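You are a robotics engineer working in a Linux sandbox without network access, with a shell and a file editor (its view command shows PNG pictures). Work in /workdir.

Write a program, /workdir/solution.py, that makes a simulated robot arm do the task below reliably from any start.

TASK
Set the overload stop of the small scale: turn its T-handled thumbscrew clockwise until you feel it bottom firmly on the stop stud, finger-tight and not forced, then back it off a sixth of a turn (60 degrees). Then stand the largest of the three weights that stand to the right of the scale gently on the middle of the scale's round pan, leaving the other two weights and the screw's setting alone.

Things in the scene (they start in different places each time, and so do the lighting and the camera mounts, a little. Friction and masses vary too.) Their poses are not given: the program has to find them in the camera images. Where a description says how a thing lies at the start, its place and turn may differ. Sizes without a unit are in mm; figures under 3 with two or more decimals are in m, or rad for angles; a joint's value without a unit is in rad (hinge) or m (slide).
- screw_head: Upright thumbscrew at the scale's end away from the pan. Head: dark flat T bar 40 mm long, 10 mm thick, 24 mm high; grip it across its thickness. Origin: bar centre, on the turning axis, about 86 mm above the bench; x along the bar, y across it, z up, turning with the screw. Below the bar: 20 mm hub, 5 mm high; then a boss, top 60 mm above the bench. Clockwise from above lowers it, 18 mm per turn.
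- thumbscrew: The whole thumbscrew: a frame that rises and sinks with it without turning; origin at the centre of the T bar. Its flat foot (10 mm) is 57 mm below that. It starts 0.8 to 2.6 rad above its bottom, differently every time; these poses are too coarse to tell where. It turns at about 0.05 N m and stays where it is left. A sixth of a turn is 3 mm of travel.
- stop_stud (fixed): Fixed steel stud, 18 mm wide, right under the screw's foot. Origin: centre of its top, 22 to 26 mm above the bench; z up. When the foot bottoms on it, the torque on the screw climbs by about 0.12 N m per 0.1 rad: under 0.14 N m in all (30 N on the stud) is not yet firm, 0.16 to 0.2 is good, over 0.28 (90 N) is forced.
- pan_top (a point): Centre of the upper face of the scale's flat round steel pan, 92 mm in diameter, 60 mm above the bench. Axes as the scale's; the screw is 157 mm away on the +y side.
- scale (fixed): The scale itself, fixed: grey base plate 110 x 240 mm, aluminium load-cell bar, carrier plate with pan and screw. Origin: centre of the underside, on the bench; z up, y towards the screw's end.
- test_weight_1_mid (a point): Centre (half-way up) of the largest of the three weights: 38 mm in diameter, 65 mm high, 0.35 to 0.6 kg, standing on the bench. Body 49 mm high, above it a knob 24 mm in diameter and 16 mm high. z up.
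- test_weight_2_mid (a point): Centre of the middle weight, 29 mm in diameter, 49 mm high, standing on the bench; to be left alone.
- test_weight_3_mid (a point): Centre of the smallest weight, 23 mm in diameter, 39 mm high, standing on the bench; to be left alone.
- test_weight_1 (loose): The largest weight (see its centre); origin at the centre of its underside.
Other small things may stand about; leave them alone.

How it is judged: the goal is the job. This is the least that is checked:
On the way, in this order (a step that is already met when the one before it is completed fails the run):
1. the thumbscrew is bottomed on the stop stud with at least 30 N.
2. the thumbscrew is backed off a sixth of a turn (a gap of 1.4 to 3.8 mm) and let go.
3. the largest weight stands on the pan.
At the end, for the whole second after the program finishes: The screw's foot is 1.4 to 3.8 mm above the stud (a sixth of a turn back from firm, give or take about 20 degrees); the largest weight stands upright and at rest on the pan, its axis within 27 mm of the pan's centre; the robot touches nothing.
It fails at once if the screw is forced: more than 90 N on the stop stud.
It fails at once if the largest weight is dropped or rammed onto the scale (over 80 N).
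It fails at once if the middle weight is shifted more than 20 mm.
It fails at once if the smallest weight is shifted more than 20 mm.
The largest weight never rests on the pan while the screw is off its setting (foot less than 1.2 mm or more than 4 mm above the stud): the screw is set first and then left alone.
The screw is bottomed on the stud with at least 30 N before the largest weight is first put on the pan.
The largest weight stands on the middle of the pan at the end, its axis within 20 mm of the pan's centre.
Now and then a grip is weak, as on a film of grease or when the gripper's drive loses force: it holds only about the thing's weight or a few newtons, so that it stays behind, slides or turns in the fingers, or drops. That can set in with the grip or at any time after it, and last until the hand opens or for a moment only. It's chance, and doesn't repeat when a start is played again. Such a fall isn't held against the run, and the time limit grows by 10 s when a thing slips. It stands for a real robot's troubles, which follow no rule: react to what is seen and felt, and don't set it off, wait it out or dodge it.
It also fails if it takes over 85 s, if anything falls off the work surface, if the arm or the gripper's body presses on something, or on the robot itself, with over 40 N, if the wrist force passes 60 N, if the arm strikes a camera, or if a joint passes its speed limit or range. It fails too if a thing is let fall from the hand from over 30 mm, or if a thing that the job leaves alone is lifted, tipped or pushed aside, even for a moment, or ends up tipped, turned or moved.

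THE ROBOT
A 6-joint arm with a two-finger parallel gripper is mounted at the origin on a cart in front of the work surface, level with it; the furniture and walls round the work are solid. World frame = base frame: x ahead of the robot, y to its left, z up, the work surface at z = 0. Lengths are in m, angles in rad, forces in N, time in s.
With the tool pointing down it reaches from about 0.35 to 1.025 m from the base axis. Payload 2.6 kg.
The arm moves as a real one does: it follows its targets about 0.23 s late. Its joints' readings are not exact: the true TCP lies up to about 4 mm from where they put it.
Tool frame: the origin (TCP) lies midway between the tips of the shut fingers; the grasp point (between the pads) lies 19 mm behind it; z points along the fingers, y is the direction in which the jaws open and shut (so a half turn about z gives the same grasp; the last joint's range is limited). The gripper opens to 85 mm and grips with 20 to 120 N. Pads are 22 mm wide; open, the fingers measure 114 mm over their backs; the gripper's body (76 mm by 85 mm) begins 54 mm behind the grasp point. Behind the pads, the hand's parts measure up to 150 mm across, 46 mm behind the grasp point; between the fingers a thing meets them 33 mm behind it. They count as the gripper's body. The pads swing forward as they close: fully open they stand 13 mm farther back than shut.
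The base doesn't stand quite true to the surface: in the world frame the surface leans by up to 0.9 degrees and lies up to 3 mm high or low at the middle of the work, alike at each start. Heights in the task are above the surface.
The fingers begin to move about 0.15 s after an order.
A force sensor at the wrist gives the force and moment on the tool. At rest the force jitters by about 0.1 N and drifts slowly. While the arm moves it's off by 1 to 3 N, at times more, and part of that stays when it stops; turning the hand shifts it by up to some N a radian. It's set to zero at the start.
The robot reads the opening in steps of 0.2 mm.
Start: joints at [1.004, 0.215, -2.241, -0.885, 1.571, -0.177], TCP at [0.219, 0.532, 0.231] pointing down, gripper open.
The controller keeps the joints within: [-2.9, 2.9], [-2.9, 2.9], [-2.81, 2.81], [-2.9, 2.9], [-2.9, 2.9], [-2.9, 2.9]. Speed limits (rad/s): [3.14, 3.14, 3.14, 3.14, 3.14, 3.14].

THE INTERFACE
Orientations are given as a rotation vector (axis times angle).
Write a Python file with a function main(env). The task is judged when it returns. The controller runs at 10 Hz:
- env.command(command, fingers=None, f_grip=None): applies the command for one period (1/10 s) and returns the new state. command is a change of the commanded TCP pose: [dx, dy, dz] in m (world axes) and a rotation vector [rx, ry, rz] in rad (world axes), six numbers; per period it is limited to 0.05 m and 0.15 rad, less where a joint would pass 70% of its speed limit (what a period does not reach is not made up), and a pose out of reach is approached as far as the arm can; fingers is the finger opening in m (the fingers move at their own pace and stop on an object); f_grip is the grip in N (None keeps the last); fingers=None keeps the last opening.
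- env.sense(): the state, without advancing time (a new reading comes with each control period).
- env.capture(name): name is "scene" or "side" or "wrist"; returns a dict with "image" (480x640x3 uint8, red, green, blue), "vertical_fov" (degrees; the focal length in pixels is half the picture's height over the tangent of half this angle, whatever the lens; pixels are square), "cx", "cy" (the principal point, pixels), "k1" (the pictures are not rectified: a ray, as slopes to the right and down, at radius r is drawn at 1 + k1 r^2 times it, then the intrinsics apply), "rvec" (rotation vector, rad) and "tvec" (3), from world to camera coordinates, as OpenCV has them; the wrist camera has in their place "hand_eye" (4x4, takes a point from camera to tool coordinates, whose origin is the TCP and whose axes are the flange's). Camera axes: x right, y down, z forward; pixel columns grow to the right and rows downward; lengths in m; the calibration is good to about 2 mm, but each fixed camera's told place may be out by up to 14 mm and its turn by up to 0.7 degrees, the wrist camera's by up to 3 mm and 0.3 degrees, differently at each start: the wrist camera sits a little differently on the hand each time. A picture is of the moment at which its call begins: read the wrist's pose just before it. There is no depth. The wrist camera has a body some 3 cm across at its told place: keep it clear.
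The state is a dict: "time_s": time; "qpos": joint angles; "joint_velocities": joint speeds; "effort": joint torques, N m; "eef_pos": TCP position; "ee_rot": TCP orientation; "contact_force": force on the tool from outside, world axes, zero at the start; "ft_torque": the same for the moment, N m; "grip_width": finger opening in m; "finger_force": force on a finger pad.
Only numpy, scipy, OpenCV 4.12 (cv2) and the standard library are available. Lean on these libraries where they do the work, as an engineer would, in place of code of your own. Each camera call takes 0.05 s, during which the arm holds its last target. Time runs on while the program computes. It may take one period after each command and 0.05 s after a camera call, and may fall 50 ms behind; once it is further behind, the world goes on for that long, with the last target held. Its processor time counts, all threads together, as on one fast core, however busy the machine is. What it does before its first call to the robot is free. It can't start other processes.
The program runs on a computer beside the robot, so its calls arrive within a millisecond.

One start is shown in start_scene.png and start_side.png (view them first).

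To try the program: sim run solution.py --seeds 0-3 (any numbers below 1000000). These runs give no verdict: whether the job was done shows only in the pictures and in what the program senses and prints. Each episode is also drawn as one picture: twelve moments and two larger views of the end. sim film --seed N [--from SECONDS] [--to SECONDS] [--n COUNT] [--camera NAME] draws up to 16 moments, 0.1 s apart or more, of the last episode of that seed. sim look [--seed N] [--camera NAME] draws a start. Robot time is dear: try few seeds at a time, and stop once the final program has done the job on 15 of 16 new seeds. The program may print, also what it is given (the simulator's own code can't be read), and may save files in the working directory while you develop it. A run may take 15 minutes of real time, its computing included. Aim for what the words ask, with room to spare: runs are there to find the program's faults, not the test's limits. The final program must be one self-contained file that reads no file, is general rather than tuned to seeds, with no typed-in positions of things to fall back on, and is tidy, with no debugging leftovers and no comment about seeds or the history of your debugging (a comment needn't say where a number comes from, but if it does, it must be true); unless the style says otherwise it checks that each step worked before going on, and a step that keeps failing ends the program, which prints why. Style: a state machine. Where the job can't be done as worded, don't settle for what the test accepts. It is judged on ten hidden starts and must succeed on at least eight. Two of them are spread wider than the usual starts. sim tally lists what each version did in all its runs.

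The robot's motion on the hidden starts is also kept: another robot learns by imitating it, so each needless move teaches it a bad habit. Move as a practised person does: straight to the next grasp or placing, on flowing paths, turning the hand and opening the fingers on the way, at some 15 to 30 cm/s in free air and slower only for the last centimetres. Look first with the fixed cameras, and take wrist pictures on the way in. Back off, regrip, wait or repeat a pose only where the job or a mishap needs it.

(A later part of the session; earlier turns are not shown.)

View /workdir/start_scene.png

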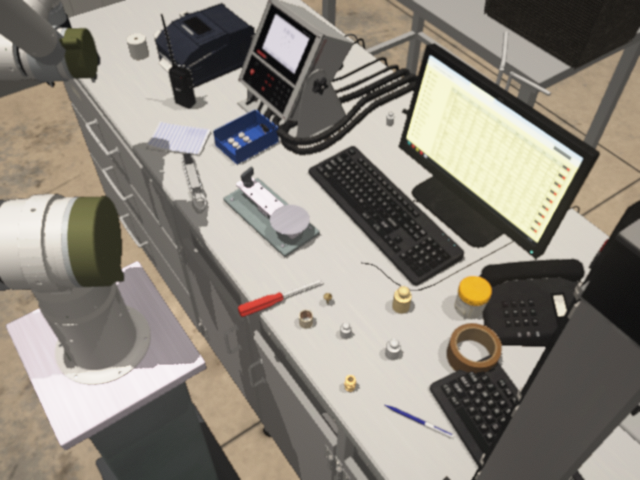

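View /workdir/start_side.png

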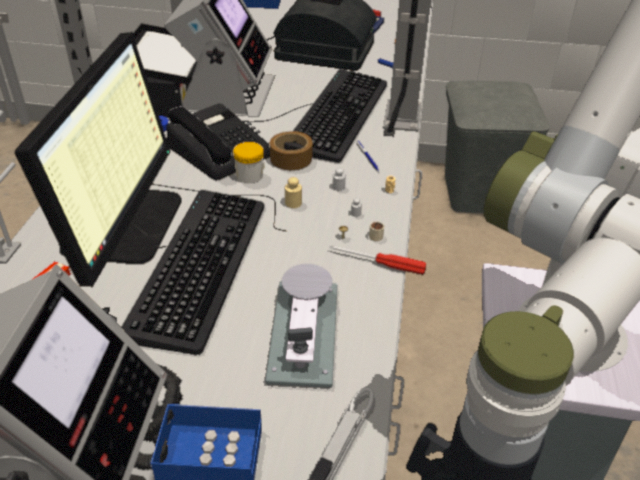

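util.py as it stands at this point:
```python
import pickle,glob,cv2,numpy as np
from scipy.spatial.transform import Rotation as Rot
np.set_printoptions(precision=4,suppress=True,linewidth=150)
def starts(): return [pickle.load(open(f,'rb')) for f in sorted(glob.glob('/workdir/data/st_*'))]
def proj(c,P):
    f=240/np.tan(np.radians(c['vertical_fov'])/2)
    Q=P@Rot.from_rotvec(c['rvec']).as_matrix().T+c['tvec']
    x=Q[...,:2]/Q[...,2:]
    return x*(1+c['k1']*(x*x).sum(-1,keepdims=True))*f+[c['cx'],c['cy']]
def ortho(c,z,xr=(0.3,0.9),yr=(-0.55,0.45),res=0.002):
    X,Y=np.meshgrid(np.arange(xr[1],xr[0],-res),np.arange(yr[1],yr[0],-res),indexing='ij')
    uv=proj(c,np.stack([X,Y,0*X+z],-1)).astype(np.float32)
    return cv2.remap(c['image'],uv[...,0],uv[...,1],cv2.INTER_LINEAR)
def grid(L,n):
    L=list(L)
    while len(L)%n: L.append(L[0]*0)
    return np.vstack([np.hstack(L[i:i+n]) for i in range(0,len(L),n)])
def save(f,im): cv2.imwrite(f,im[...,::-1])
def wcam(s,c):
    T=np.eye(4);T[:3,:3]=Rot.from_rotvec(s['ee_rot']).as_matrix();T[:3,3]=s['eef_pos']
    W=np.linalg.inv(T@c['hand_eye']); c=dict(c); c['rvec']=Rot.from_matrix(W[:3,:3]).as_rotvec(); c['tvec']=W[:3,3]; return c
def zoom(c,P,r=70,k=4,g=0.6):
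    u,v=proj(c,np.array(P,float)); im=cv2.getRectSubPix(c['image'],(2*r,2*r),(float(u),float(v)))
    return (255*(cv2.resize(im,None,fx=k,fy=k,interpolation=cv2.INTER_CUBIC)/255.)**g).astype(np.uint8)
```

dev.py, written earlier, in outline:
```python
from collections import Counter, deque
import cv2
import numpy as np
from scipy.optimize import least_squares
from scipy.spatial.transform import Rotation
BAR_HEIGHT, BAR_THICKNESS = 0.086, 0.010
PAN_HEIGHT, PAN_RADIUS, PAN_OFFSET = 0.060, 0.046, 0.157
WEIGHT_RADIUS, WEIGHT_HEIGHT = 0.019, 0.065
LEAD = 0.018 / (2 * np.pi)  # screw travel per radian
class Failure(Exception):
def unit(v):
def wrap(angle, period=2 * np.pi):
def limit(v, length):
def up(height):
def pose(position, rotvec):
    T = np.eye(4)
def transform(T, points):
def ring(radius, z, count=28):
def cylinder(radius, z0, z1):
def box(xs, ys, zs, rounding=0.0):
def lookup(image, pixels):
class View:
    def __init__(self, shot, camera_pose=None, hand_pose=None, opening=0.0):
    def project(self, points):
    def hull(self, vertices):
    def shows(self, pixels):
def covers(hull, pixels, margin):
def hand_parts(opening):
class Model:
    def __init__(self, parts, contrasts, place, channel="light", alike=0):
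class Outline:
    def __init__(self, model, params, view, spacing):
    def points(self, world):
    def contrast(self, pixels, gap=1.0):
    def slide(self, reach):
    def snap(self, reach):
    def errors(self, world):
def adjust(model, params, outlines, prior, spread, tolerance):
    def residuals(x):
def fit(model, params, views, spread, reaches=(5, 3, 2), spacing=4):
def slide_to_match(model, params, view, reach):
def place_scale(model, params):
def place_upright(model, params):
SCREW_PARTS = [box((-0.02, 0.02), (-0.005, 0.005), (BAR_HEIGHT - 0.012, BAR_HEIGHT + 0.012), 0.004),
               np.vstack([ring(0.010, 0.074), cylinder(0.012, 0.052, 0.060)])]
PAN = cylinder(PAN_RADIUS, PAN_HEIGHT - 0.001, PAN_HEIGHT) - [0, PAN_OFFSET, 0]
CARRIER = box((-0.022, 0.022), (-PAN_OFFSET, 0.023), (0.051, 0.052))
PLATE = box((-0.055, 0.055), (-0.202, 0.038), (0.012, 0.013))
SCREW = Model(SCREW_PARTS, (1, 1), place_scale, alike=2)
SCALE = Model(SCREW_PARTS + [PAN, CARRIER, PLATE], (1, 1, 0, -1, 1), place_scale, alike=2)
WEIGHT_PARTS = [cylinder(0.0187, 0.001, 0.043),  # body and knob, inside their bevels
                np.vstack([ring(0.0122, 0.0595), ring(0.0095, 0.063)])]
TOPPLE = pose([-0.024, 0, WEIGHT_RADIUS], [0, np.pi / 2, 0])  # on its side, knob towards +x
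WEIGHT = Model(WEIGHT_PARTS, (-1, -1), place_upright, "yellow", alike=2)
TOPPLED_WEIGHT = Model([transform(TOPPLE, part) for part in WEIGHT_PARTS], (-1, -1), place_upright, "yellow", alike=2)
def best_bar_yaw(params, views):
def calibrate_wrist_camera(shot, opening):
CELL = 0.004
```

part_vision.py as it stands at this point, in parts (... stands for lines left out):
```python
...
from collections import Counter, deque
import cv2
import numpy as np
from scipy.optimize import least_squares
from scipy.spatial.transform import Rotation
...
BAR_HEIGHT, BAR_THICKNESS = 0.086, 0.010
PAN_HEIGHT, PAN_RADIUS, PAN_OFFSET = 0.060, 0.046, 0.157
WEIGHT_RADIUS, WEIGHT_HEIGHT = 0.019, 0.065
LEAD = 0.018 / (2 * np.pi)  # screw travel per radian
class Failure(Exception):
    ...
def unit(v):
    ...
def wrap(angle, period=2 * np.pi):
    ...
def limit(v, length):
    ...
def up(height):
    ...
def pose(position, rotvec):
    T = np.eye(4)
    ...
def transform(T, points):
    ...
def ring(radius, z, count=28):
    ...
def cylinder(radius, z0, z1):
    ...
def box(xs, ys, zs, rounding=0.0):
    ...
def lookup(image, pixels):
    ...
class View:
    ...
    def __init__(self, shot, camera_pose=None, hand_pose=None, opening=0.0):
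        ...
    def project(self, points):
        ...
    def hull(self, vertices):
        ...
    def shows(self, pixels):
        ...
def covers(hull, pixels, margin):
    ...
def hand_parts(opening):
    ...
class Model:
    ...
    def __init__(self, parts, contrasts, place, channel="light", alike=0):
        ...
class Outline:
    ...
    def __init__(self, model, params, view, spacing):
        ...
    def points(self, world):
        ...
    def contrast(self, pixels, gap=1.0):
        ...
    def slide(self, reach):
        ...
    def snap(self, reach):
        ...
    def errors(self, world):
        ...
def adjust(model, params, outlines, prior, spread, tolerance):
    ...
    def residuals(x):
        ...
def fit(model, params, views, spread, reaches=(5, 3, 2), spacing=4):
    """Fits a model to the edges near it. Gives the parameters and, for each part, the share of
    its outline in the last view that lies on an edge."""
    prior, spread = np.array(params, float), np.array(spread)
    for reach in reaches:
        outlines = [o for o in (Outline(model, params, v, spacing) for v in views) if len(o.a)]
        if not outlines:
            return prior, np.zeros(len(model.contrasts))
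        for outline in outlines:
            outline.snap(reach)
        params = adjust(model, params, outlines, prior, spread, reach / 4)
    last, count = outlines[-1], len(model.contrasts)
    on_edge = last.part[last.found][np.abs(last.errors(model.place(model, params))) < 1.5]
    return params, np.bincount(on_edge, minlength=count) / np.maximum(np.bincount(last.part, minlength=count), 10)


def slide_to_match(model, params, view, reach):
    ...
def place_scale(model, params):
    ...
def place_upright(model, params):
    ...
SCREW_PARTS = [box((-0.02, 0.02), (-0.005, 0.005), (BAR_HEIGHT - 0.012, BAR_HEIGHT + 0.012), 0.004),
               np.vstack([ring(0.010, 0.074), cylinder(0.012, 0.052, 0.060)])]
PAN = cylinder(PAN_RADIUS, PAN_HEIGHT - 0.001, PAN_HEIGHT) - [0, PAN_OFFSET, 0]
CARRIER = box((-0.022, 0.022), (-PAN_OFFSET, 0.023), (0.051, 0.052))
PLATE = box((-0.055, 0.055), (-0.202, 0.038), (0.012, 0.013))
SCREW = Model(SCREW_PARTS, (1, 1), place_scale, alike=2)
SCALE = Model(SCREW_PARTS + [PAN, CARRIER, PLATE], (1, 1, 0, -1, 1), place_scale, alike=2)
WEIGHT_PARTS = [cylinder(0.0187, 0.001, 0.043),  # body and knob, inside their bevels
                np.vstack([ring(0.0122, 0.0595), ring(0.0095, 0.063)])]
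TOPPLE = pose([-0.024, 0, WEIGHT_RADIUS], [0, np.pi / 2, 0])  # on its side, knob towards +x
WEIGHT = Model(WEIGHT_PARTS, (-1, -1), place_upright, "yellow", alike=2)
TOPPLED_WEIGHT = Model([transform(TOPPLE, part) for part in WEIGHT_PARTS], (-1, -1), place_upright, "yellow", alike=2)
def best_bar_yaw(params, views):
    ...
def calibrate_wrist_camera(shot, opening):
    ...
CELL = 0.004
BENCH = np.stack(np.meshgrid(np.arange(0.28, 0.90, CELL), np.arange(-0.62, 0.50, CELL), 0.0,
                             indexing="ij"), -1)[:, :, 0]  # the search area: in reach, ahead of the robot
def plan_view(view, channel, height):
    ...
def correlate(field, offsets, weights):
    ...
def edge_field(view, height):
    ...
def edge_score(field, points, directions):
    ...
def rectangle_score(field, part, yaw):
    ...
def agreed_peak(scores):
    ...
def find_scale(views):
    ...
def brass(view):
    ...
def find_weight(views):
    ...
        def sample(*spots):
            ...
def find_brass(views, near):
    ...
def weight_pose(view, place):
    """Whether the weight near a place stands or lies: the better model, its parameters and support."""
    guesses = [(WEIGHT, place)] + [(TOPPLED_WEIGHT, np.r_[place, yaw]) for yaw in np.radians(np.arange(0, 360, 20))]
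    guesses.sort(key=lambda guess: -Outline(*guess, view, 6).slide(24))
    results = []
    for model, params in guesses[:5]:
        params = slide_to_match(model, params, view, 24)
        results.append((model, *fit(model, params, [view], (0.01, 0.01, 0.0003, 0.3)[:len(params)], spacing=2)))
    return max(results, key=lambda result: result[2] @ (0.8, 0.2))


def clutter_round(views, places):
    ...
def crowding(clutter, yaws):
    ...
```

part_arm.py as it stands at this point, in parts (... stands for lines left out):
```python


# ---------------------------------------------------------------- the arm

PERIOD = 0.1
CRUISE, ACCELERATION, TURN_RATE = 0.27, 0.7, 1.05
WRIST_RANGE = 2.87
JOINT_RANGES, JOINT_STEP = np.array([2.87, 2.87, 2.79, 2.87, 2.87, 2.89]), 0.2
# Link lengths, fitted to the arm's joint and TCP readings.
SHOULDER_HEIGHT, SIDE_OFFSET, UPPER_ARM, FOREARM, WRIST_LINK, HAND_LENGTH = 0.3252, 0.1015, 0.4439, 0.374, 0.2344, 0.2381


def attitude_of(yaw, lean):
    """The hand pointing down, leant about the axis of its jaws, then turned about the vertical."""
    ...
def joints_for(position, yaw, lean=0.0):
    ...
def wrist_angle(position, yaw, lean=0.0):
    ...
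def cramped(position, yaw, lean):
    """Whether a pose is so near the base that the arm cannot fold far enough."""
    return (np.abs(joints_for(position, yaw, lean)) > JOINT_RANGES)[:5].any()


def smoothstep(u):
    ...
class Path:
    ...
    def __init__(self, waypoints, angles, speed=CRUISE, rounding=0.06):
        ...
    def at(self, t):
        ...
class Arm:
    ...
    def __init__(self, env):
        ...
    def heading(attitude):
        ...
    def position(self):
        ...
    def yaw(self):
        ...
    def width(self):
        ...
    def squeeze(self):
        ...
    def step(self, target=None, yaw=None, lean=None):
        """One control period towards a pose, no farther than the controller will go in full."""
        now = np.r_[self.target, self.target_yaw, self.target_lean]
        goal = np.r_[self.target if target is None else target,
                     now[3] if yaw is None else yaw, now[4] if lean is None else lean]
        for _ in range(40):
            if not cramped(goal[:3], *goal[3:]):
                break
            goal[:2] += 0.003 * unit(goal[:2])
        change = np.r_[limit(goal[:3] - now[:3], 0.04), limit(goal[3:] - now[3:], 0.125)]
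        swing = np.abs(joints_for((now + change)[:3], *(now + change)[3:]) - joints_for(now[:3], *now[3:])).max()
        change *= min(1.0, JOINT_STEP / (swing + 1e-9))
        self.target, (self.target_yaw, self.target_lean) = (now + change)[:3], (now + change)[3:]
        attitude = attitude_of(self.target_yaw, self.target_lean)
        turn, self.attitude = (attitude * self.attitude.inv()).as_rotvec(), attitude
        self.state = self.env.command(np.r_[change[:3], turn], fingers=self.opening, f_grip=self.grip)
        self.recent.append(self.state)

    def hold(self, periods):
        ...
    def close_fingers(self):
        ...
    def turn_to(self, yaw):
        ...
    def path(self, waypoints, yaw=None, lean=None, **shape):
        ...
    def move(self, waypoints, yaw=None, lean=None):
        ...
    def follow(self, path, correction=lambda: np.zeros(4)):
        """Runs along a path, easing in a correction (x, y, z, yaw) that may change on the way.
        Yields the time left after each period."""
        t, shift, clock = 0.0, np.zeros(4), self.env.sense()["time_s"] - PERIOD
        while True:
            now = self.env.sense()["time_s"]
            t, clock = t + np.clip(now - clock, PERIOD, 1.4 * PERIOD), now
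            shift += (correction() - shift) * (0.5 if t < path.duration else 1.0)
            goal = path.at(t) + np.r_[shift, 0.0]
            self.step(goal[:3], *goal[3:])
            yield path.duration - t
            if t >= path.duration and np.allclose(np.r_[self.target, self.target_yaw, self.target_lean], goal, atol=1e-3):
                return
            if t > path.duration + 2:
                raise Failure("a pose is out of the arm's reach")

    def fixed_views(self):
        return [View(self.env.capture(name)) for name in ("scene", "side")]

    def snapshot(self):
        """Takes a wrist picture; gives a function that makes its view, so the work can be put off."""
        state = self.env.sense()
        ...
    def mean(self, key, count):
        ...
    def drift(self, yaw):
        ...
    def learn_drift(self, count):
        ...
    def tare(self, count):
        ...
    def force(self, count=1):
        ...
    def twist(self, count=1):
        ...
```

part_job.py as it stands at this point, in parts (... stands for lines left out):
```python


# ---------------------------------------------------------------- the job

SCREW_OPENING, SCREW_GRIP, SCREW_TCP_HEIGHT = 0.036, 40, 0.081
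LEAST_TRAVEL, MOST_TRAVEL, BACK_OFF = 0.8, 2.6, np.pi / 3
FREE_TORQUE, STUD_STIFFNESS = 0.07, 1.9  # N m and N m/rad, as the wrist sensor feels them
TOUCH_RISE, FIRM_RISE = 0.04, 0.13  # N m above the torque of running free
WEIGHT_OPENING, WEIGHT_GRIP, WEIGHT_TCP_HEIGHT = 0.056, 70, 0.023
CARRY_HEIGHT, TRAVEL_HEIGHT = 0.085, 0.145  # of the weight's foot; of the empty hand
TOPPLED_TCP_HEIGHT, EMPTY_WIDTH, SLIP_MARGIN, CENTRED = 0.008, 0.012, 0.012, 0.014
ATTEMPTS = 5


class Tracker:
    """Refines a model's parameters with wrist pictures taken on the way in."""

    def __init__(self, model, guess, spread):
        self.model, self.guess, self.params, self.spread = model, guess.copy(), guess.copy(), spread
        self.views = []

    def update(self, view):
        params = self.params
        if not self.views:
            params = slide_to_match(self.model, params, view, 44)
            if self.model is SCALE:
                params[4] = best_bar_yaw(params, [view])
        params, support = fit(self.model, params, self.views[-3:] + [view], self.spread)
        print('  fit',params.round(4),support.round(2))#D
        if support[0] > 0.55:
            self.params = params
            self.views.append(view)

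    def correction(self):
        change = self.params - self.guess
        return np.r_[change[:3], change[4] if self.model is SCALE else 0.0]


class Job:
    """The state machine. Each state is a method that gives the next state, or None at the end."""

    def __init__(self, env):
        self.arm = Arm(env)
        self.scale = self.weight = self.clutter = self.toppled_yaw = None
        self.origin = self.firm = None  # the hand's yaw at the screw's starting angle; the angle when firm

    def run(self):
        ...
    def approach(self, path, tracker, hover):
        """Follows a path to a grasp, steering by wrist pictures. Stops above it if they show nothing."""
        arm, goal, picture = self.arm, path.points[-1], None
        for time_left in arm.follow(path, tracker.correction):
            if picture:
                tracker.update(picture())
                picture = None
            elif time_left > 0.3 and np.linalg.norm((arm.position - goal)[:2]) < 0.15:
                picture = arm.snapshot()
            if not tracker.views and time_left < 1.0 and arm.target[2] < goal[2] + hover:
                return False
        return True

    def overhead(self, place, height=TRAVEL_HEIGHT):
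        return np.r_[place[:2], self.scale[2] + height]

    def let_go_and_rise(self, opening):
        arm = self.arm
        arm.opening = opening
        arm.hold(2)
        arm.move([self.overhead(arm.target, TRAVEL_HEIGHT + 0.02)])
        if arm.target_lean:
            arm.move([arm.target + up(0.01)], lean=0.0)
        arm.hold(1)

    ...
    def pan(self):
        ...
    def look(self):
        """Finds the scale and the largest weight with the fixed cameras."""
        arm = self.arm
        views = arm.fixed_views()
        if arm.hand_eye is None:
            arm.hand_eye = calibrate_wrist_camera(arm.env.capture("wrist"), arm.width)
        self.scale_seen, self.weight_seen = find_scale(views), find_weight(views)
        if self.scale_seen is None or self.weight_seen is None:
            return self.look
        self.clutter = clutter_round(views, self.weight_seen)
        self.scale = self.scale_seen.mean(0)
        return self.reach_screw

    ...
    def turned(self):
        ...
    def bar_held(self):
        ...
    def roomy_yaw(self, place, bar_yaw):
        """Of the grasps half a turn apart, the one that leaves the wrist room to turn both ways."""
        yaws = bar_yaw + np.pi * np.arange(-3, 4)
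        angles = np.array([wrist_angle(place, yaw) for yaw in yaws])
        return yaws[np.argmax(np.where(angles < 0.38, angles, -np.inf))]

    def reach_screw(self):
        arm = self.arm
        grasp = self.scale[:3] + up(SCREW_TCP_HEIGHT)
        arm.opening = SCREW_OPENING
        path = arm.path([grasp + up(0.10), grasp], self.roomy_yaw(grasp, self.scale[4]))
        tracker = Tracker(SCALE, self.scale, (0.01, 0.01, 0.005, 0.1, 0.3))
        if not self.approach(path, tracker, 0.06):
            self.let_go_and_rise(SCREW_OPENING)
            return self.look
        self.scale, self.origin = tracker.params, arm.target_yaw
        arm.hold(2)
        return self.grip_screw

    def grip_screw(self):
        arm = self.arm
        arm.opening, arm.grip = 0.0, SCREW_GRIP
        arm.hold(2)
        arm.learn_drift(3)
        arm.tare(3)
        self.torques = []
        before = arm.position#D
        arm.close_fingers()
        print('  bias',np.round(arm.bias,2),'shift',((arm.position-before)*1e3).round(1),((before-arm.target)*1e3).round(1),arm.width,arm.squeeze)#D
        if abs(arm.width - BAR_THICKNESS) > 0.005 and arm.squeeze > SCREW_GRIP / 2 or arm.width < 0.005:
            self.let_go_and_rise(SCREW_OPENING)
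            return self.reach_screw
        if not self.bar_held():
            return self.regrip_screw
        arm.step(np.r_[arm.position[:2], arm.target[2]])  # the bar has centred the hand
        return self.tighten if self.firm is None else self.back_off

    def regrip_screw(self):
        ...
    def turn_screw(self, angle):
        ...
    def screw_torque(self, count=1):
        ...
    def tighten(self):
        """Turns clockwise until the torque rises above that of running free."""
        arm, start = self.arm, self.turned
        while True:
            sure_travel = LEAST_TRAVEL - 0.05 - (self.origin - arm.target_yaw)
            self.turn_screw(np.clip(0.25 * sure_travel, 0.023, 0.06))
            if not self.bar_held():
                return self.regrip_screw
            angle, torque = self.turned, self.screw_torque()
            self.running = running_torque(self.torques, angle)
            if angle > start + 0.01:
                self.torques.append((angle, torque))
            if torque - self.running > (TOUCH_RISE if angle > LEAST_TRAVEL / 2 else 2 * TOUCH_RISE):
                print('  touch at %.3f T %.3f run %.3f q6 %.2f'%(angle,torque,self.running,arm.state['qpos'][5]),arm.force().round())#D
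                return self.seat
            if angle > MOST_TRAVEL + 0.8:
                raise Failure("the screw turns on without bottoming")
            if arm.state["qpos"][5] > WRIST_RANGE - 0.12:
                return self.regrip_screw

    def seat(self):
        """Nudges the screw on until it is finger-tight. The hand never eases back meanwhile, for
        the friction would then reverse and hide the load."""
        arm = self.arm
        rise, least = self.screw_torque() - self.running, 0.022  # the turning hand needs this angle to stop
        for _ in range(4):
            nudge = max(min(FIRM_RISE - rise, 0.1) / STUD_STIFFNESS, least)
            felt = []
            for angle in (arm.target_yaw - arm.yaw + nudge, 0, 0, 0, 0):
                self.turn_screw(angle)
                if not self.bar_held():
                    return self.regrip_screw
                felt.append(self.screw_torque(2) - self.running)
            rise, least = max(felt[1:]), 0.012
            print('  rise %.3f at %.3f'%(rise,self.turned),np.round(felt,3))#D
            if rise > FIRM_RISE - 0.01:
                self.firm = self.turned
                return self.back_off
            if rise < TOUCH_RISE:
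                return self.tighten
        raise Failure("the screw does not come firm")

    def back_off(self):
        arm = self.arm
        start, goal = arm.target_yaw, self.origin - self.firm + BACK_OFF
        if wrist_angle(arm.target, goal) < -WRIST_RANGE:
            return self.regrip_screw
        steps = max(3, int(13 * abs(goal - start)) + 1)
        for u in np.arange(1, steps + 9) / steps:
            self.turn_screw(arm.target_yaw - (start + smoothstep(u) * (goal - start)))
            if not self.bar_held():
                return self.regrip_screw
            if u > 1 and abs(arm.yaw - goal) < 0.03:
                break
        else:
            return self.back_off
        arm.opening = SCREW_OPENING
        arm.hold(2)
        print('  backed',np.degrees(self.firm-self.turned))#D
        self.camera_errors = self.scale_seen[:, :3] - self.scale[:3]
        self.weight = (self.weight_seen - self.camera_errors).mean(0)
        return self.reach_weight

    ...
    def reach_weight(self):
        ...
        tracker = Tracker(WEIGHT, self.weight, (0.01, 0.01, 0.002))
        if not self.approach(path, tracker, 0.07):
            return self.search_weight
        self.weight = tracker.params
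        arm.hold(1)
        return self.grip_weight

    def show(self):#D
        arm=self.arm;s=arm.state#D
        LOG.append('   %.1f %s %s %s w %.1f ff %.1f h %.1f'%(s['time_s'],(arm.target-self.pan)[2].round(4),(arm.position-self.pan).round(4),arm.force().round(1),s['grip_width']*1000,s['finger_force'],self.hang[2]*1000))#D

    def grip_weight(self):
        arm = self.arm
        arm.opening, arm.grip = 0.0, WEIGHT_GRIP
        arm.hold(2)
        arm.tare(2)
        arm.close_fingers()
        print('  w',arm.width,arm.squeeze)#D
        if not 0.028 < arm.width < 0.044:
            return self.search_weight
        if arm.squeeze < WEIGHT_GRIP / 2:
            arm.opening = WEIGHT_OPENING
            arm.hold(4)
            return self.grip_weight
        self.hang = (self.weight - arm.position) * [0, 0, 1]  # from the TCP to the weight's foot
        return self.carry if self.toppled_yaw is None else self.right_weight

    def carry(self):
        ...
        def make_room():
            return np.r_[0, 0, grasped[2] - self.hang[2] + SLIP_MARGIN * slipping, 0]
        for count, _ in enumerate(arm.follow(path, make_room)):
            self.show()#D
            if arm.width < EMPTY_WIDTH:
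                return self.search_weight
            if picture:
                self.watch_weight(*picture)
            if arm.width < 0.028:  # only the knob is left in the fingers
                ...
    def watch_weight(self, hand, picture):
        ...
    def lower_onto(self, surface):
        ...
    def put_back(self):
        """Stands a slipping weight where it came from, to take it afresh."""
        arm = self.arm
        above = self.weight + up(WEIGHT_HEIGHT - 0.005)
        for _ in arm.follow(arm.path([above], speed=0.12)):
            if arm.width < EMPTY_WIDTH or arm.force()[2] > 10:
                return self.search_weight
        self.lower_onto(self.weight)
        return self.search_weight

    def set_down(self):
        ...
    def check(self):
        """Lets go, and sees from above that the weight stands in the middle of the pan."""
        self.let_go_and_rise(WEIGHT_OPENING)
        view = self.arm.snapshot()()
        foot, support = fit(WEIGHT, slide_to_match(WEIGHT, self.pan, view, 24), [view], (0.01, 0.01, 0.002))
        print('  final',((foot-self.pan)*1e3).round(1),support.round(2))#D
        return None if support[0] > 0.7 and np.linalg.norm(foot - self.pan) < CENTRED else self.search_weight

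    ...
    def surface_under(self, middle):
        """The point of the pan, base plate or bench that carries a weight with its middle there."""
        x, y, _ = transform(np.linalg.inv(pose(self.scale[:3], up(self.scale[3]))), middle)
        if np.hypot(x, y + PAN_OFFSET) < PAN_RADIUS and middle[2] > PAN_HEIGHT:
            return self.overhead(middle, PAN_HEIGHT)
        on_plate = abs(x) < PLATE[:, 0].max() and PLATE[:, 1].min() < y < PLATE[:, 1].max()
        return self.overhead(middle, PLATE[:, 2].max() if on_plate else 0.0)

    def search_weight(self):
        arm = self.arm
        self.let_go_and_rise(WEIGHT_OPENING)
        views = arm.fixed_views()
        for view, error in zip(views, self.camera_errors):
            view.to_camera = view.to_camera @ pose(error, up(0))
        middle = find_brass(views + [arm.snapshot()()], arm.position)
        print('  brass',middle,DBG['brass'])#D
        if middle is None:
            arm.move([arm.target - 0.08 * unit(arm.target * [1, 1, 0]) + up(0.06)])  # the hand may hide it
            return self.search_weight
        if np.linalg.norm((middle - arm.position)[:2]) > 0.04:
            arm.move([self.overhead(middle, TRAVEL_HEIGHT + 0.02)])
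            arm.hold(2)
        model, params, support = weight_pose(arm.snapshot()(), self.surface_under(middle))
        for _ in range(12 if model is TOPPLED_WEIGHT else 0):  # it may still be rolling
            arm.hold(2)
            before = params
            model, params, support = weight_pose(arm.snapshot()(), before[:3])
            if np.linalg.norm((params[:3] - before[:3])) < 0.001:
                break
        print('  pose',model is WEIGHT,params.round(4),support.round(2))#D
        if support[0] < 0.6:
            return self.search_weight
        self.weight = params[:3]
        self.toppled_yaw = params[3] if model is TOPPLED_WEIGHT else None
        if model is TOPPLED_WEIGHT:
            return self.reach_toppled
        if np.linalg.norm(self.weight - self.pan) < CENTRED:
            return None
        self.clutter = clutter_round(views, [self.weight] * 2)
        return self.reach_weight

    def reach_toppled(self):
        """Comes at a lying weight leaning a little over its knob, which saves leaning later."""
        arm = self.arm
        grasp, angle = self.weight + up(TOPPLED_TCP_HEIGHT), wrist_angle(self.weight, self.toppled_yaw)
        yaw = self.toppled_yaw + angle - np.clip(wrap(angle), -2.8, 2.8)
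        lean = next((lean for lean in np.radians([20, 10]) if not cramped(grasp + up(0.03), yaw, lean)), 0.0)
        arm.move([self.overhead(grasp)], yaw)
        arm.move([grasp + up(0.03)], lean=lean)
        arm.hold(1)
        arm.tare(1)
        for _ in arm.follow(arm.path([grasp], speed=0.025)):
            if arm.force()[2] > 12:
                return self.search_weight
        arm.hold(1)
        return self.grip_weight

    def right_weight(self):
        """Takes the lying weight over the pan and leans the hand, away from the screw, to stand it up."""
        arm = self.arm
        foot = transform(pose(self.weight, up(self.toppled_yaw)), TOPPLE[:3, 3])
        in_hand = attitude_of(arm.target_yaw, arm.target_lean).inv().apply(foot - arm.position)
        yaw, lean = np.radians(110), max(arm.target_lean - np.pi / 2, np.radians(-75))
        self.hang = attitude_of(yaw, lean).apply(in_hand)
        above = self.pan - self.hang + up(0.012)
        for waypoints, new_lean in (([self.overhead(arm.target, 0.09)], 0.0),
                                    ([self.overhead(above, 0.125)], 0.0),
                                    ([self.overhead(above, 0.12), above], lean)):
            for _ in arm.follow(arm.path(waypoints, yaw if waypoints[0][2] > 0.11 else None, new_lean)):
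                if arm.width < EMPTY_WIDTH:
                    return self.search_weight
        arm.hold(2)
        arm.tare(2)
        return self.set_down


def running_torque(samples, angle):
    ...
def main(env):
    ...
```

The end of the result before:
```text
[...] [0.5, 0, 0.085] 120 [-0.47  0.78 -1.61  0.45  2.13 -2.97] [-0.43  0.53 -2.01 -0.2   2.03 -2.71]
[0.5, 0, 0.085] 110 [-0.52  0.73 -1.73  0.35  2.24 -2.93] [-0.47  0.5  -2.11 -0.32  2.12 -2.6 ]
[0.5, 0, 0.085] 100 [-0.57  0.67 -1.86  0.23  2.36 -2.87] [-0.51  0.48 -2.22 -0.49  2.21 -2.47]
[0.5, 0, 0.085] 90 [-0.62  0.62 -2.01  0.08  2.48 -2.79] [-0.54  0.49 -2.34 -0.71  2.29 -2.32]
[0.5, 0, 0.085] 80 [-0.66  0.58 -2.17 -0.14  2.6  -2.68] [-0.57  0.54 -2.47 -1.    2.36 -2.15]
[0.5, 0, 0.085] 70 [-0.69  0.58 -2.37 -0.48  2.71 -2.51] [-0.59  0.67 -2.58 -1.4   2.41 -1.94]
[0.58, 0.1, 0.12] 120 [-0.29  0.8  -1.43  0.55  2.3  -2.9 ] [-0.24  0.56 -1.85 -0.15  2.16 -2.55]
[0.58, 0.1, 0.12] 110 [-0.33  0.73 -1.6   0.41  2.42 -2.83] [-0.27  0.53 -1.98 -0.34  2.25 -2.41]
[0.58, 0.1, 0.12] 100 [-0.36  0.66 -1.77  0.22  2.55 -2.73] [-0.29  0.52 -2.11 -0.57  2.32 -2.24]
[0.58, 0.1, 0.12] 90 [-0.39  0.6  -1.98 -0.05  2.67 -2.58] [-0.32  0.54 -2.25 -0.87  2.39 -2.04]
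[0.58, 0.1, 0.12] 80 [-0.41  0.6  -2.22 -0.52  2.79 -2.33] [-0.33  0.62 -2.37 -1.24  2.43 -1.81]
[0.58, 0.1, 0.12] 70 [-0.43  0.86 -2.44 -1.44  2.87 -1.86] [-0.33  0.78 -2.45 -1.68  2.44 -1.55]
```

```bash
cd /workdir; python3 - <<'E'
def rep(a,b):
    global s
    assert a in s,a
    s=s.replace(a,b)
def between(a,b,new):
    global s
    i=s.index(a);j=s.index(b,i);s=s[:i]+new+s[j:]
s=open('part_vision.py').read()
rep("""        results.append((model, *fit(model, params, [view], (0.01, 0.01, 0.0003, 0.3)[:len(params)], spacing=2)))""","""        spread = (0.01, 0.01, 0.0003, 0.3)[:len(params)]
        results.append((model, *fit(model, params, [view], spread, (8, 5, 3, 2), 3)))""")
open('part_vision.py','w').write(s)
s=open('part_arm.py').read()
rep("np.array([2.87, 2.87, 2.79, 2.87, 2.87, 2.89])","np.array([2.87, 2.87, 2.79, 2.87, 2.87])")
rep("(np.abs(joints_for(position, yaw, lean)) > JOINT_RANGES)[:5].any()","(np.abs(joints_for(position, yaw, lean)[:5]) > JOINT_RANGES).any()")
rep('''no farther than the controller will go in full."""''','''no farther than the controller will go in full, and
        swerving outwards if the pose is cramped. Tells whether the target has got there."""''')
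rep("""        self.recent.append(self.state)
""","""        self.recent.append(self.state)
        return np.allclose(now + change, goal)
""")
between("            self.step(goal[:3], *goal[3:])","    def fixed_views","""            arrived = self.step(goal[:3], *goal[3:])
            yield path.duration - t
            if t >= path.duration and arrived:
                return

""")
open('part_arm.py','w').write(s)
s=open('part_job.py').read()
between("        yaw, lean = np.radians(110)","        arm.hold(2)\n        arm.tare(2)\n        return self.set_down","""        lean = max(arm.target_lean - np.pi / 2, np.radians(-75))
        yaws = np.radians(np.arange(110, 55, -10))
        yaw = next((yaw for yaw in yaws if wrist_angle(self.pan + up(0.025), yaw, lean) > -2.8), yaws[-1])
        self.hang = attitude_of(yaw, lean).apply(in_hand)
        above = self.pan - self.hang + up(0.010)
        for leg in (([self.overhead(arm.target, 0.10)], None, 0.0),
                    ([self.overhead(above, 0.125)], yaw, 0.0),
                    ([self.overhead(above, 0.12), above], yaw, lean)):
            for _ in arm.follow(arm.path(*leg)):
                if arm.width < EMPTY_WIDTH:
                    return self.search_weight
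""")
rep("""        arm.move([self.overhead(grasp)], yaw)
""","""        if cramped(grasp + up(0.05), yaw, lean):
            raise Failure("the weight has rolled out of reach")
        arm.move([self.overhead(grasp)], yaw)
""")
rep("cramped(grasp + up(0.03), yaw, lean)), 0.0)","cramped(grasp + up(0.05), yaw, lean)), 0.0)")
rep("arm.move([grasp + up(0.03)], lean=lean)","arm.move([grasp + up(0.06), grasp + up(0.03)], lean=lean)")
open('part_job.py','w').write(s)
E
cat part_vision.py part_arm.py part_job.py dev_tail.py > dev.py; cat dev.py fault.py > devf.py
r(){ echo "=== $1"; echo "$1" > fault.json; sim run devf.py --seeds $2 | grep -vE "fit \[|drawn|bias"; }
r '{"grip":70,"at":12,"len":3,"w":0.044}' 11
r '{"grip":70,"at":1,"len":5,"w":0.040}' 12
r '{"grip":40,"at":25,"len":2,"w":0.014}' 13
r '{"grip":70,"at":6,"len":1,"w":0.0385}' 14
```

```text
=== {"grip":70,"at":12,"len":3,"w":0.044}
seed 11: ran (23.92 s, 0.42 s of it while the program computed)
  peaks (forces smoothed over 0.04 s; joint_speed as a share of its limit): {'wrist_N': 29.66, 'joint_speed': 0.49}
  printed:
    look 0.0
    reach_screw 0.0
    grip_screw 3.7
    tighten 4.2
      touch at 2.061 T 0.189 run 0.100 q6 -0.46 [-5. -3.  4.]
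    seat 11.7
      rise 0.154 at 2.086 [0.118 0.154 0.153 0.149 0.154]
    back_off 12.2
      backed 59.556151572972595
    reach_weight 14.0
      weight [ 0.4021 -0.3071  0.0005] turn -30.0
    grip_weight 17.45
      w 0.034713 70.04908198490739
    carry 17.85
    search_weight 19.75
      brass [ 0.376 -0.076  0.024] 0.9667916564041629
      pose False [ 0.3752 -0.0758  0.0032  1.5878] [0.87 0.52]
    reach_toppled 22.5
    Stopped: the weight has rolled out of reach.
    /workdir/data/run_1799218633587353394.pkl
1 run
=== {"grip":70,"at":1,"len":5,"w":0.040}
seed 12: ran (27.47 s, 0.32 s of it while the program computed)
  peaks (forces smoothed over 0.04 s; joint_speed as a share of its limit): {'wrist_N': 19.13, 'joint_speed': 0.34}
  printed:
    look 0.0
    reach_screw 0.0
    grip_screw 3.54
    tighten 4.04
      touch at 1.387 T 0.221 run 0.122 q6 1.91 [-8. -4.  3.]
    seat 8.64
      rise 0.144 at 1.410 [0.126 0.144 0.136 0.139 0.131]
    back_off 9.14
      backed 59.720862919478776
    reach_weight 10.94
      weight [ 0.3861 -0.3619  0.0018] turn 0.0
    grip_weight 14.79
      w 0.033687 70.9618341573514
    carry 15.19
    put_back 15.39
      contact at 32.8 [-0.4  0.9  2.6] -1.8
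    search_weight 16.49
      brass [ 0.388 -0.356  0.024] 0.9329606347844817
      pose True [ 0.3855 -0.3599  0.0017] [1. 0.]
    reach_weight 18.09
      weight [ 0.3855 -0.3599  0.0017] turn -40.0
    grip_weight 20.27
      w 0.034542 70.69789743516594
    carry 20.67
    set_down 24.02
      contact at 0.1 [-0.6 -0.2 -0.2] -5.8
    check 24.72
      final [2.2 0.3 0.9] [1.  0.7]
    /workdir/data/run_1799218667004475190.pkl
1 run
=== {"grip":40,"at":25,"len":2,"w":0.014}
seed 13: ran (24.01 s, 0.26 s of it while the program computed)
  peaks (forces smoothed over 0.04 s; joint_speed as a share of its limit): {'wrist_N': 26.58, 'joint_speed': 0.34}
  printed:
    look 0.0
    reach_screw 0.0
    grip_screw 3.56
    tighten 4.06
    regrip_screw 6.56
    grip_screw 7.26
    tighten 7.76
      touch at 1.429 T 0.095 run 0.031 q6 1.92 [-5. -3. -2.]
    seat 10.96
      rise 0.133 at 1.458 [0.083 0.112 0.133 0.131 0.121]
    back_off 11.46
      backed 59.75314236178642
    reach_weight 13.26
      weight [ 0.3614 -0.3242  0.0029] turn 0.0
    grip_weight 17.01
      w 0.033516000000000004 70.45890495297499
    carry 17.41
    set_down 20.56
      contact at 1.0 [-2.3 -0.2  7.6] -6.1
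    check 21.26
      final [2.4 0.4 1.4] [1.  0.6]
    /workdir/data/run_1799218697331164380.pkl
1 run
=== {"grip":70,"at":6,"len":1,"w":0.0385}
seed 14: ran (34.91 s, 0.31 s of it while the program computed)
  peaks (forces smoothed over 0.04 s; joint_speed as a share of its limit): {'wrist_N': 19.44, 'joint_speed': 0.5}
  printed:
    look 0.0
    reach_screw 0.0
    grip_screw 3.46
    tighten 3.96
      touch at 1.412 T 0.157 run 0.088 q6 1.31 [ -8. -11.   6.]
    seat 8.66
      rise 0.144 at 1.440 [0.086 0.114 0.132 0.144 0.142]
    back_off 9.16
      backed 59.739875470726915
    reach_weight 10.96
      weight [ 0.494  -0.2073  0.0021] turn 25.0
    grip_weight 14.01
      w 0.034542 69.90075463894755
    carry 14.41
    put_back 15.06
    search_weight 15.36
      brass [ 0.496 -0.224  0.024] 0.9773345720017372
      pose False [ 0.4971 -0.2252  0.0026  4.7073] [0.8  0.57]
    reach_toppled 18.21
    grip_weight 22.86
      w 0.034713 70.5761520928354
    right_weight 23.26
    set_down 29.86
      contact at -1.5 [ 0.9 -0.6  5.8] 0.1
    check 30.86
      final [-0.4  6.4  1.4] [1. 0.]
    /workdir/data/run_1799218739597229311.pkl
1 run
```

```bash
cd /workdir; python3 - <<'E'
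def rep(a,b):
    global s
    assert a in s,a
    s=s.replace(a,b)
def between(a,b,new):
    global s
    i=s.index(a);j=s.index(b,i);s=s[:i]+new+s[j:]
s=open('part_vision.py').read()
rep("    return params, np.bincount(on_edge, minlength=count) / np.maximum(np.bincount(last.part, minlength=count), 10)","    samples = np.maximum(np.bincount(last.part, minlength=count), 16)\n    return params, np.bincount(on_edge, minlength=count) / samples")
import re
s=re.sub(r"(DBG.*)\n",r"\1#D\n",s)
open('part_vision.py','w').write(s)
s=open('part_job.py').read()
between("    def update(self, view):","    def correction",'''    def update(self, view):
        if not (self.views and self.refine(self.params, self.views[-3:] + [view])):
            params = slide_to_match(self.model, self.params, view, 44)
            if self.model is SCALE:
                params[4] = best_bar_yaw(params, [view])
            self.refine(params, [view])

    def refine(self, params, views):
        params, support = fit(self.model, params, views, self.spread)
        print('  fit',len(views),params.round(4),support.round(2))#D
        if support[0] > 0.55:
            self.params, self.views = params, views
        return support[0] > 0.55

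''')
rep('''Stops above it if they show nothing."""''','''Gives up above it if they show
        nothing, or when the fingers meet something."""''')
rep("""                return False
        return True
""","""                return False
            if time_left < 1.0 and arm.force()[2] > BUMP:
                arm.step(arm.position)
                return False
        return True
""")
rep("arm.force()[2] > 12:","arm.force()[2] > BUMP:");rep("arm.force()[2] > 10:","arm.force()[2] > BUMP:")
rep("above = self.weight + up(WEIGHT_HEIGHT - 0.005)","above = np.r_[self.weight[:2], min(arm.position[2], self.weight[2] + WEIGHT_HEIGHT - 0.005)]")
rep("""        self.scale, self.origin = tracker.params, arm.target_yaw
""","""        self.free_travel = LEAST_TRAVEL if self.origin is None else 0.0
        self.scale, self.origin, self.firm = tracker.params, arm.target_yaw, None
""")
rep("sure_travel = LEAST_TRAVEL - 0.05","sure_travel = self.free_travel - 0.05")
rep("angle > LEAST_TRAVEL / 2","angle > self.free_travel / 2")
between("SCREW_OPENING, SCREW_GRIP","class Tracker",'''SCREW_OPENING, SCREW_GRIP, SCREW_TCP_HEIGHT = 0.036, 40, 0.081
LEAST_TRAVEL, MOST_TRAVEL, BACK_OFF = 0.8, 2.6, np.pi / 3
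FREE_TORQUE, STUD_STIFFNESS = 0.07, 1.9  # N m and N m/rad, as the wrist sensor feels them
TOUCH_RISE, FIRM_RISE = 0.04, 0.13  # N m above the torque of running free
WEIGHT_OPENING, WEIGHT_GRIP, WEIGHT_TCP_HEIGHT, TOPPLED_TCP_HEIGHT = 0.056, 70, 0.023, 0.008
KNOB_WIDTH, EMPTY_WIDTH = 0.028, 0.012  # openings below which the fingers hold only the knob; nothing
CARRY_HEIGHT, TRAVEL_HEIGHT = 0.085, 0.145  # of the weight's foot; of the empty hand
SLIP_MARGIN = 0.012  # extra height for a weight that is sliding in the fingers
CENTRED = 0.014  # the weight's greatest distance from the middle of the pan
BUMP = 12  # N; an upward force that ends a descent
ATTEMPTS = 6


''')
rep("0.028 < arm.width","KNOB_WIDTH < arm.width");rep("arm.width < 0.028:  # only the knob is left in the fingers","arm.width < KNOB_WIDTH:")
between("        self.scale = self.weight = self.clutter","    def run(",'''        self.scale_seen = self.weight_seen = None  # as each fixed camera has them
        self.camera_errors = None  # how far each fixed camera misplaces things
        self.scale = None  # position, yaw, the bar's yaw
        self.origin = None  # the hand's yaw that goes with the screw's starting angle
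        self.free_travel = 0.0  # how far the screw is sure to turn without bottoming
        self.torques, self.running = [], FREE_TORQUE  # (angle, torque) in this grip; the free-running torque
        self.firm = None  # the screw's angle when finger-tight
        self.weight = self.toppled_yaw = self.clutter = None
        self.hang = None  # from the TCP to the held weight's foot

''')
rep("  # from the TCP to the weight's foot","")
rep("        if abs(arm.width - BAR_THICKNESS) > 0.005 and arm.squeeze > SCREW_GRIP / 2 or arm.width < 0.005:","        on_something_else = arm.width > BAR_THICKNESS + 0.005 and arm.squeeze > SCREW_GRIP / 2\n        if on_something_else or arm.width < BAR_THICKNESS / 2:")
rep("""                self.firm = self.turned
""","""                self.firm = self.turned
                print(f"The screw is firm after {self.firm:.2f} rad, at {rise:.3f} N m above running free.")
""")
rep("        print('  backed',np.degrees(self.firm-self.turned))#D\n","""        print(f"The screw is backed off {np.degrees(self.firm - self.turned):.0f} degrees.")\n""")
rep("""        return None if support[0] > 0.7 and np.linalg.norm(foot - self.pan) < CENTRED else self.search_weight
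""","""        self.weight = foot
        return self.done if support[0] > 0.7 and np.linalg.norm(foot - self.pan) < CENTRED else self.search_weight

    def done(self):
        print(f"The weight stands {1000 * np.linalg.norm((self.weight - self.pan)[:2]):.0f} mm from the pan's centre.")
""")
rep("""< CENTRED:
            return None""","""< CENTRED:
            return self.done""")
rep('''    def search_weight(self):
        arm = self.arm
''','''    def search_weight(self):
        """Looks for the weight with all cameras, then from straight above for how it stands or lies."""
        print("The weight is not where it should be; looking for it.")
        arm = self.arm
''')
rep('''range."""
        arm = self.arm
''','''range."""
        print("Taking a new grip on the screw.")
        arm = self.arm
''')
rep("""        arm = self.arm
        grasp = self.weight + up(WEIGHT_TCP_HEIGHT)
""","""        \"\"\"Goes to the standing weight, turning the hand no more than its neighbours require.\"\"\"
        arm = self.arm
        grasp = self.weight + up(WEIGHT_TCP_HEIGHT)
        if cramped(grasp, arm.target_yaw, 0.0):
            raise Failure("the weight is too near the robot's base")
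""")
s=s.replace("    def show(self):#D","    def show(self):#D").replace("self.hang[2]*1000))#D\n\n","self.hang[2]*1000))#D\n#D\n")
open('part_job.py','w').write(s)
E
cat > build.sh <<'E'
cat part_vision.py part_arm.py part_job.py dev_tail.py > dev.py
cat part_vision.py part_arm.py part_job.py | grep -v '#D$' > solution.py
E
sh build.sh; cat > t6.py <<'E'
from util import *; import dev; from dev import *
for z in (0.01,.023,.06,.09,.145,.17): print(z,next(round(r,3) for r in np.arange(.25,.6,.002) if not cramped(np.array([r,0,z]),0,0)))
S=starts()
ap=dev.agreed_peak
def ap2(sc):
    r=ap(sc);sc=sc.copy()
    for k in range(2): sc[k][:,np.linalg.norm(BENCH-r[1][k],axis=-1)<.06]=0
    DBG.setdefault('second',[]).append(ap(sc)[2]);return r
dev.agreed_peak=ap2
ref={}
for name,f in dict(plain=lambda x:x,dark=lambda x:x*.5,bright=lambda x:x*1.3,warm=lambda x:x*[1.1,1,.8],cool=lambda x:x*[.85,1,1.15],haze=lambda x:x*.6+70).items():
    R=[]
    for i,d in enumerate(S):
        V=[View(dict(d[n],image=np.clip(f(d[n]['image'].astype(float)),0,255).astype(np.uint8))) for n in('scene','side')]
        DBG['second']=[];p=find_scale(V);w=find_weight(V)
        x=np.r_[p.mean(0)[:2] if p is not None else [9,9],w.mean(0)[:2] if w is not None else [9,9]];ref.setdefault(i,x)
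        R.append([DBG['scale'],DBG['second'][0],DBG['weight'],DBG['second'][1],np.abs(x-ref[i]).max()])
    R=np.array(R);print(name,'scale min %.2f 2nd max %.2f | weight min %.2f 2nd max %.2f | worst move %.3f, bad %d'%(R[:,0].min(),R[:,1].max(),R[:,2].min(),R[:,3].max(),R[:,4].max(),(R[:,4]>.01).sum()))
E
OPENBLAS_NUM_THREADS=1 python3 t6.py
sed 's/angles < 0.38/angles < 2.0/' dev.py > devg.py; sim run devg.py --seeds 11 | grep -v drawn; sim tally | tail -20
```

```text
0.01 0.388
0.023 0.394
0.06 0.404
0.09 0.408
0.145 0.396
0.17 0.384
plain scale min 1.48 2nd max 1.28 | weight min 0.86 2nd max 0.62 | worst move 0.000, bad 0
dark scale min 1.44 2nd max 1.25 | weight min 0.83 2nd max 0.57 | worst move 0.000, bad 0
bright scale min 1.33 2nd max 1.29 | weight min 0.83 2nd max 0.60 | worst move 0.003, bad 0
warm scale min 1.48 2nd max 1.28 | weight min 0.84 2nd max 0.59 | worst move 0.000, bad 0
cool scale min 1.48 2nd max 1.28 | weight min 0.86 2nd max 0.62 | worst move 0.000, bad 0
haze scale min 1.14 2nd max 0.99 | weight min 0.53 2nd max 0.56 | worst move 0.001, bad 0
seed 11: ran (24.04 s, 0.24 s of it while the program computed)
  peaks (forces smoothed over 0.04 s; joint_speed as a share of its limit): {'wrist_N': 25.37, 'joint_speed': 0.34}
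  printed:
    look 0.0
    reach_screw 0.0
      fit 1 [ 0.493   0.1745  0.0022 -0.2659 -0.4957] [0.68 0.38 0.68 0.99 0.81]
      fit 2 [ 0.4924  0.1743  0.0026 -0.2646 -0.4017] [0.62 0.44 0.58 0.99 0.65]
      fit 3 [ 0.4918  0.174   0.0026 -0.2635 -0.4095] [0.8  0.79 0.65 0.87 0.77]
      fit 4 [ 0.4912  0.1741  0.0022 -0.2615 -0.4224] [1.   0.95 0.4  0.7  0.92]
      fit 4 [ 0.4906  0.1742  0.0014 -0.2606 -0.4317] [1.   0.85 0.49 0.65 0.96]
    grip_screw 3.54
      bias (-2.13-0.6j) shift [-0.2 -0.5 -0.2] [1.3 0.3 2. ] 0.008892 42.69624173641205
    tighten 4.04
      touch at 2.102 T 0.121 run 0.038 q6 2.68 [-7.  0.  3.]
    seat 11.74
      rise 0.137 at 2.127 [0.108 0.132 0.133 0.137 0.135]
    The screw is firm after 2.13 rad, at 0.137 N m above running free.
    back_off 12.24
    The screw is backed off 59 degrees.
    reach_weight 14.04
      weight [ 0.4032 -0.3088  0.0014] turn -35.0
      fit 1 [ 0.4009 -0.3122 -0.0029] [0.95 0.  ]
      fit 2 [ 0.4005 -0.3113 -0.0016] [0.73 0.  ]
      fit 3 [ 0.3996 -0.309   0.0034] [0.71 0.  ]
      fit 4 [ 0.3992 -0.3082  0.0013] [0.75 0.25]
      fit 4 [ 0.3987 -0.3078  0.0006] [1.   0.88]
    grip_weight 17.49
      w 0.034713 71.05419933934172
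    carry 17.89
    set_down 20.69
      contact at 0.8 [-1.5  1.2  1. ] -4.8
    check 21.29
      final [0.9 0.4 2. ] [1.   0.44]
    done 22.69
    The weight stands 1 mm from the pan's centre.
    /workdir/data/run_1799218890283192290.pkl
1 run
version 1, probe0.py: 2 runs, on seeds 0-1; peak wrist force 0 N, highest fall 0 mm, largest shift of a thing to be left alone 0 mm
version 2, probe0.py: 30 runs, on seeds 2-31; peak wrist force 0 N, highest fall 0 mm, largest shift of a thing to be left alone 0 mm
version 3, probe1.py: 1 runs, on seeds 0; peak wrist force 1 N, highest fall 0 mm, largest shift of a thing to be left alone 0 mm
version 4, dev.py: 1 runs, on seeds 0; peak wrist force 28 N, highest fall 0 mm, largest shift of a thing to be left alone 0 mm
version 5, dev.py: 2 runs, on seeds 1-2; peak wrist force 21 N, highest fall 0 mm, largest shift of a thing to be left alone 0 mm
version 6, dev.py: 1 runs, on seeds 1; peak wrist force 12 N, highest fall 0 mm, largest shift of a thing to be left alone 0 mm
version 7, dev.py: 6 runs, on seeds 3-8; peak wrist force 28 N, highest fall 0 mm, largest shift of a thing to be left alone 0 mm
version 8, dev.py: 1 runs, on seeds 5; peak wrist force 17 N, highest fall 0 mm, largest shift of a thing to be left alone 0 mm
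version 9, devf.py: 3 runs, on seeds 9-11; peak wrist force 30 N, highest fall 69 mm, largest shift of a thing to be left alone 0 mm
version 10, devf.py: 3 runs, on seeds 9-11; peak wrist force 30 N, highest fall 69 mm, largest shift of a thing to be left alone 0 mm
version 11, devf.py: 4 runs, on seeds 11-14; peak wrist force 30 N, highest fall 60 mm, largest shift of a thing to be left alone 0 mm
version 12, devg.py: 1 runs, on seeds 11; peak wrist force 25 N, highest fall 0 mm, largest shift of a thing to be left alone 0 mm
The program as it stands hasn't run.
```

```bash
cd /workdir; sed -i 's/np.array(\[2.87, 2.87, 2.79, 2.87, 2.87\])/np.array([2.88, 2.88, 2.80, 2.88, 2.88])/' part_arm.py; sh build.sh
cat > t7.py <<'E'
from util import *; import dev; from dev import *
ap=dev.agreed_peak
def ap2(sc):
    r=ap(sc);sc=sc.copy()
    for k in range(2): sc[k][:,np.linalg.norm(BENCH-r[1][k],axis=-1)<.06]=0
    b=ap(sc);print('%.2f %.2f'%(r[2],b[2]),b[0],np.mean(b[1],0)[:2],end=' | ');return r
dev.agreed_peak=ap2
for d in starts()[:14]:
    V=[View(d[n]) for n in('scene','side')];find_scale(V);find_weight(V);print()
E
python3 t7.py
sed 's/^WRIST_RANGE = 2.87/WRIST_RANGE = 1.6/' dev.py > devg.py; sim run devg.py --seeds 15 | grep -vE "drawn|fit"
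```

```text
1.60 1.12 12 [ 0.834 -0.062] | 0.99 0.54 0 [ 0.618 -0.452] | 
1.73 1.14 2 [ 0.712 -0.348] | 0.99 0.58 0 [ 0.622 -0.444] | 
1.71 1.14 11 [0.844 0.046] | 0.97 0.58 0 [ 0.63  -0.448] | 
1.62 1.14 12 [ 0.832 -0.094] | 0.99 0.59 0 [ 0.636 -0.474] | 
1.66 1.16 2 [ 0.714 -0.346] | 0.96 0.59 0 [ 0.622 -0.44 ] | 
1.67 1.04 15 [0.63 0.45] | 0.96 0.54 0 [ 0.62 -0.46] | 
1.62 1.18 2 [ 0.72 -0.34] | 0.98 0.62 0 [ 0.638 -0.45 ] | 
1.72 1.04 1 [ 0.724 -0.374] | 0.97 0.39 0 [ 0.35  -0.374] | 
1.83 1.11 1 [ 0.722 -0.35 ] | 0.87 0.56 0 [ 0.624 -0.468] | 
1.55 1.08 2 [ 0.712 -0.32 ] | 0.96 0.50 0 [ 0.62 -0.41] | 
1.48 1.02 6 [ 0.684 -0.292] | 0.95 0.47 0 [ 0.628 -0.44 ] | 
1.53 1.04 1 [ 0.724 -0.37 ] | 0.98 0.48 0 [ 0.638 -0.472] | 
1.61 1.14 2 [ 0.72  -0.348] | 0.98 0.59 0 [ 0.64 -0.46] | 
1.67 1.14 1 [ 0.718 -0.358] | 0.99 0.56 0 [ 0.618 -0.444] | 
seed 15: ran (31.32 s, 0.23 s of it while the program computed)
  peaks (forces smoothed over 0.04 s; joint_speed as a share of its limit): {'wrist_N': 35.28, 'joint_speed': 0.37}
  printed:
    look 0.0
    reach_screw 0.0
    grip_screw 3.83
      bias (2.25-0.18j) shift [-0.2 -1.1 -0.1] [1.  0.8 1.9] 0.008892 43.71296525001526
    tighten 4.33
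    regrip_screw 8.53
    Taking a new grip on the screw.
    grip_screw 13.12
      bias (2.14+0.16j) shift [-2.  -0.2  0.3] [1.  1.  0.8] 0.008892 44.312819838523865
    tighten 13.62
      touch at 1.304 T 0.114 run 0.070 q6 -1.65 [-19.  -2.  19.]
    seat 13.82
      rise 0.023 at 1.344 [ 0.039  0.023  0.002 -0.011 -0.015]
    tighten 14.32
      touch at 1.507 T 0.115 run 0.058 q6 -1.45 [  6.  -2. -17.]
    seat 15.22
      rise 0.131 at 1.545 [0.077 0.112 0.128 0.131 0.131]
    The screw is firm after 1.55 rad, at 0.131 N m above running free.
    back_off 15.72
    regrip_screw 15.72
    Taking a new grip on the screw.
    grip_screw 20.32
      bias (2.37-0.05j) shift [-0.1  0.   0.3] [0.3 1.  0.8] 0.008892 43.51687252521515
    back_off 20.82
    The screw is backed off 59 degrees.
    reach_weight 22.62
      weight [ 0.4202 -0.2182  0.001 ] turn 0.0
    grip_weight 25.48
      w 0.033687 70.86001741932705
    carry 25.88
    set_down 27.88
      contact at -0.2 [-1.3  0.   0.7] -4.5
    check 28.57
      final [1.5 0.9 1.3] [1.   0.44]
    done 29.98
    The weight stands 2 mm from the pan's centre.
    /workdir/data/run_1799218951010458791.pkl
1 run
```

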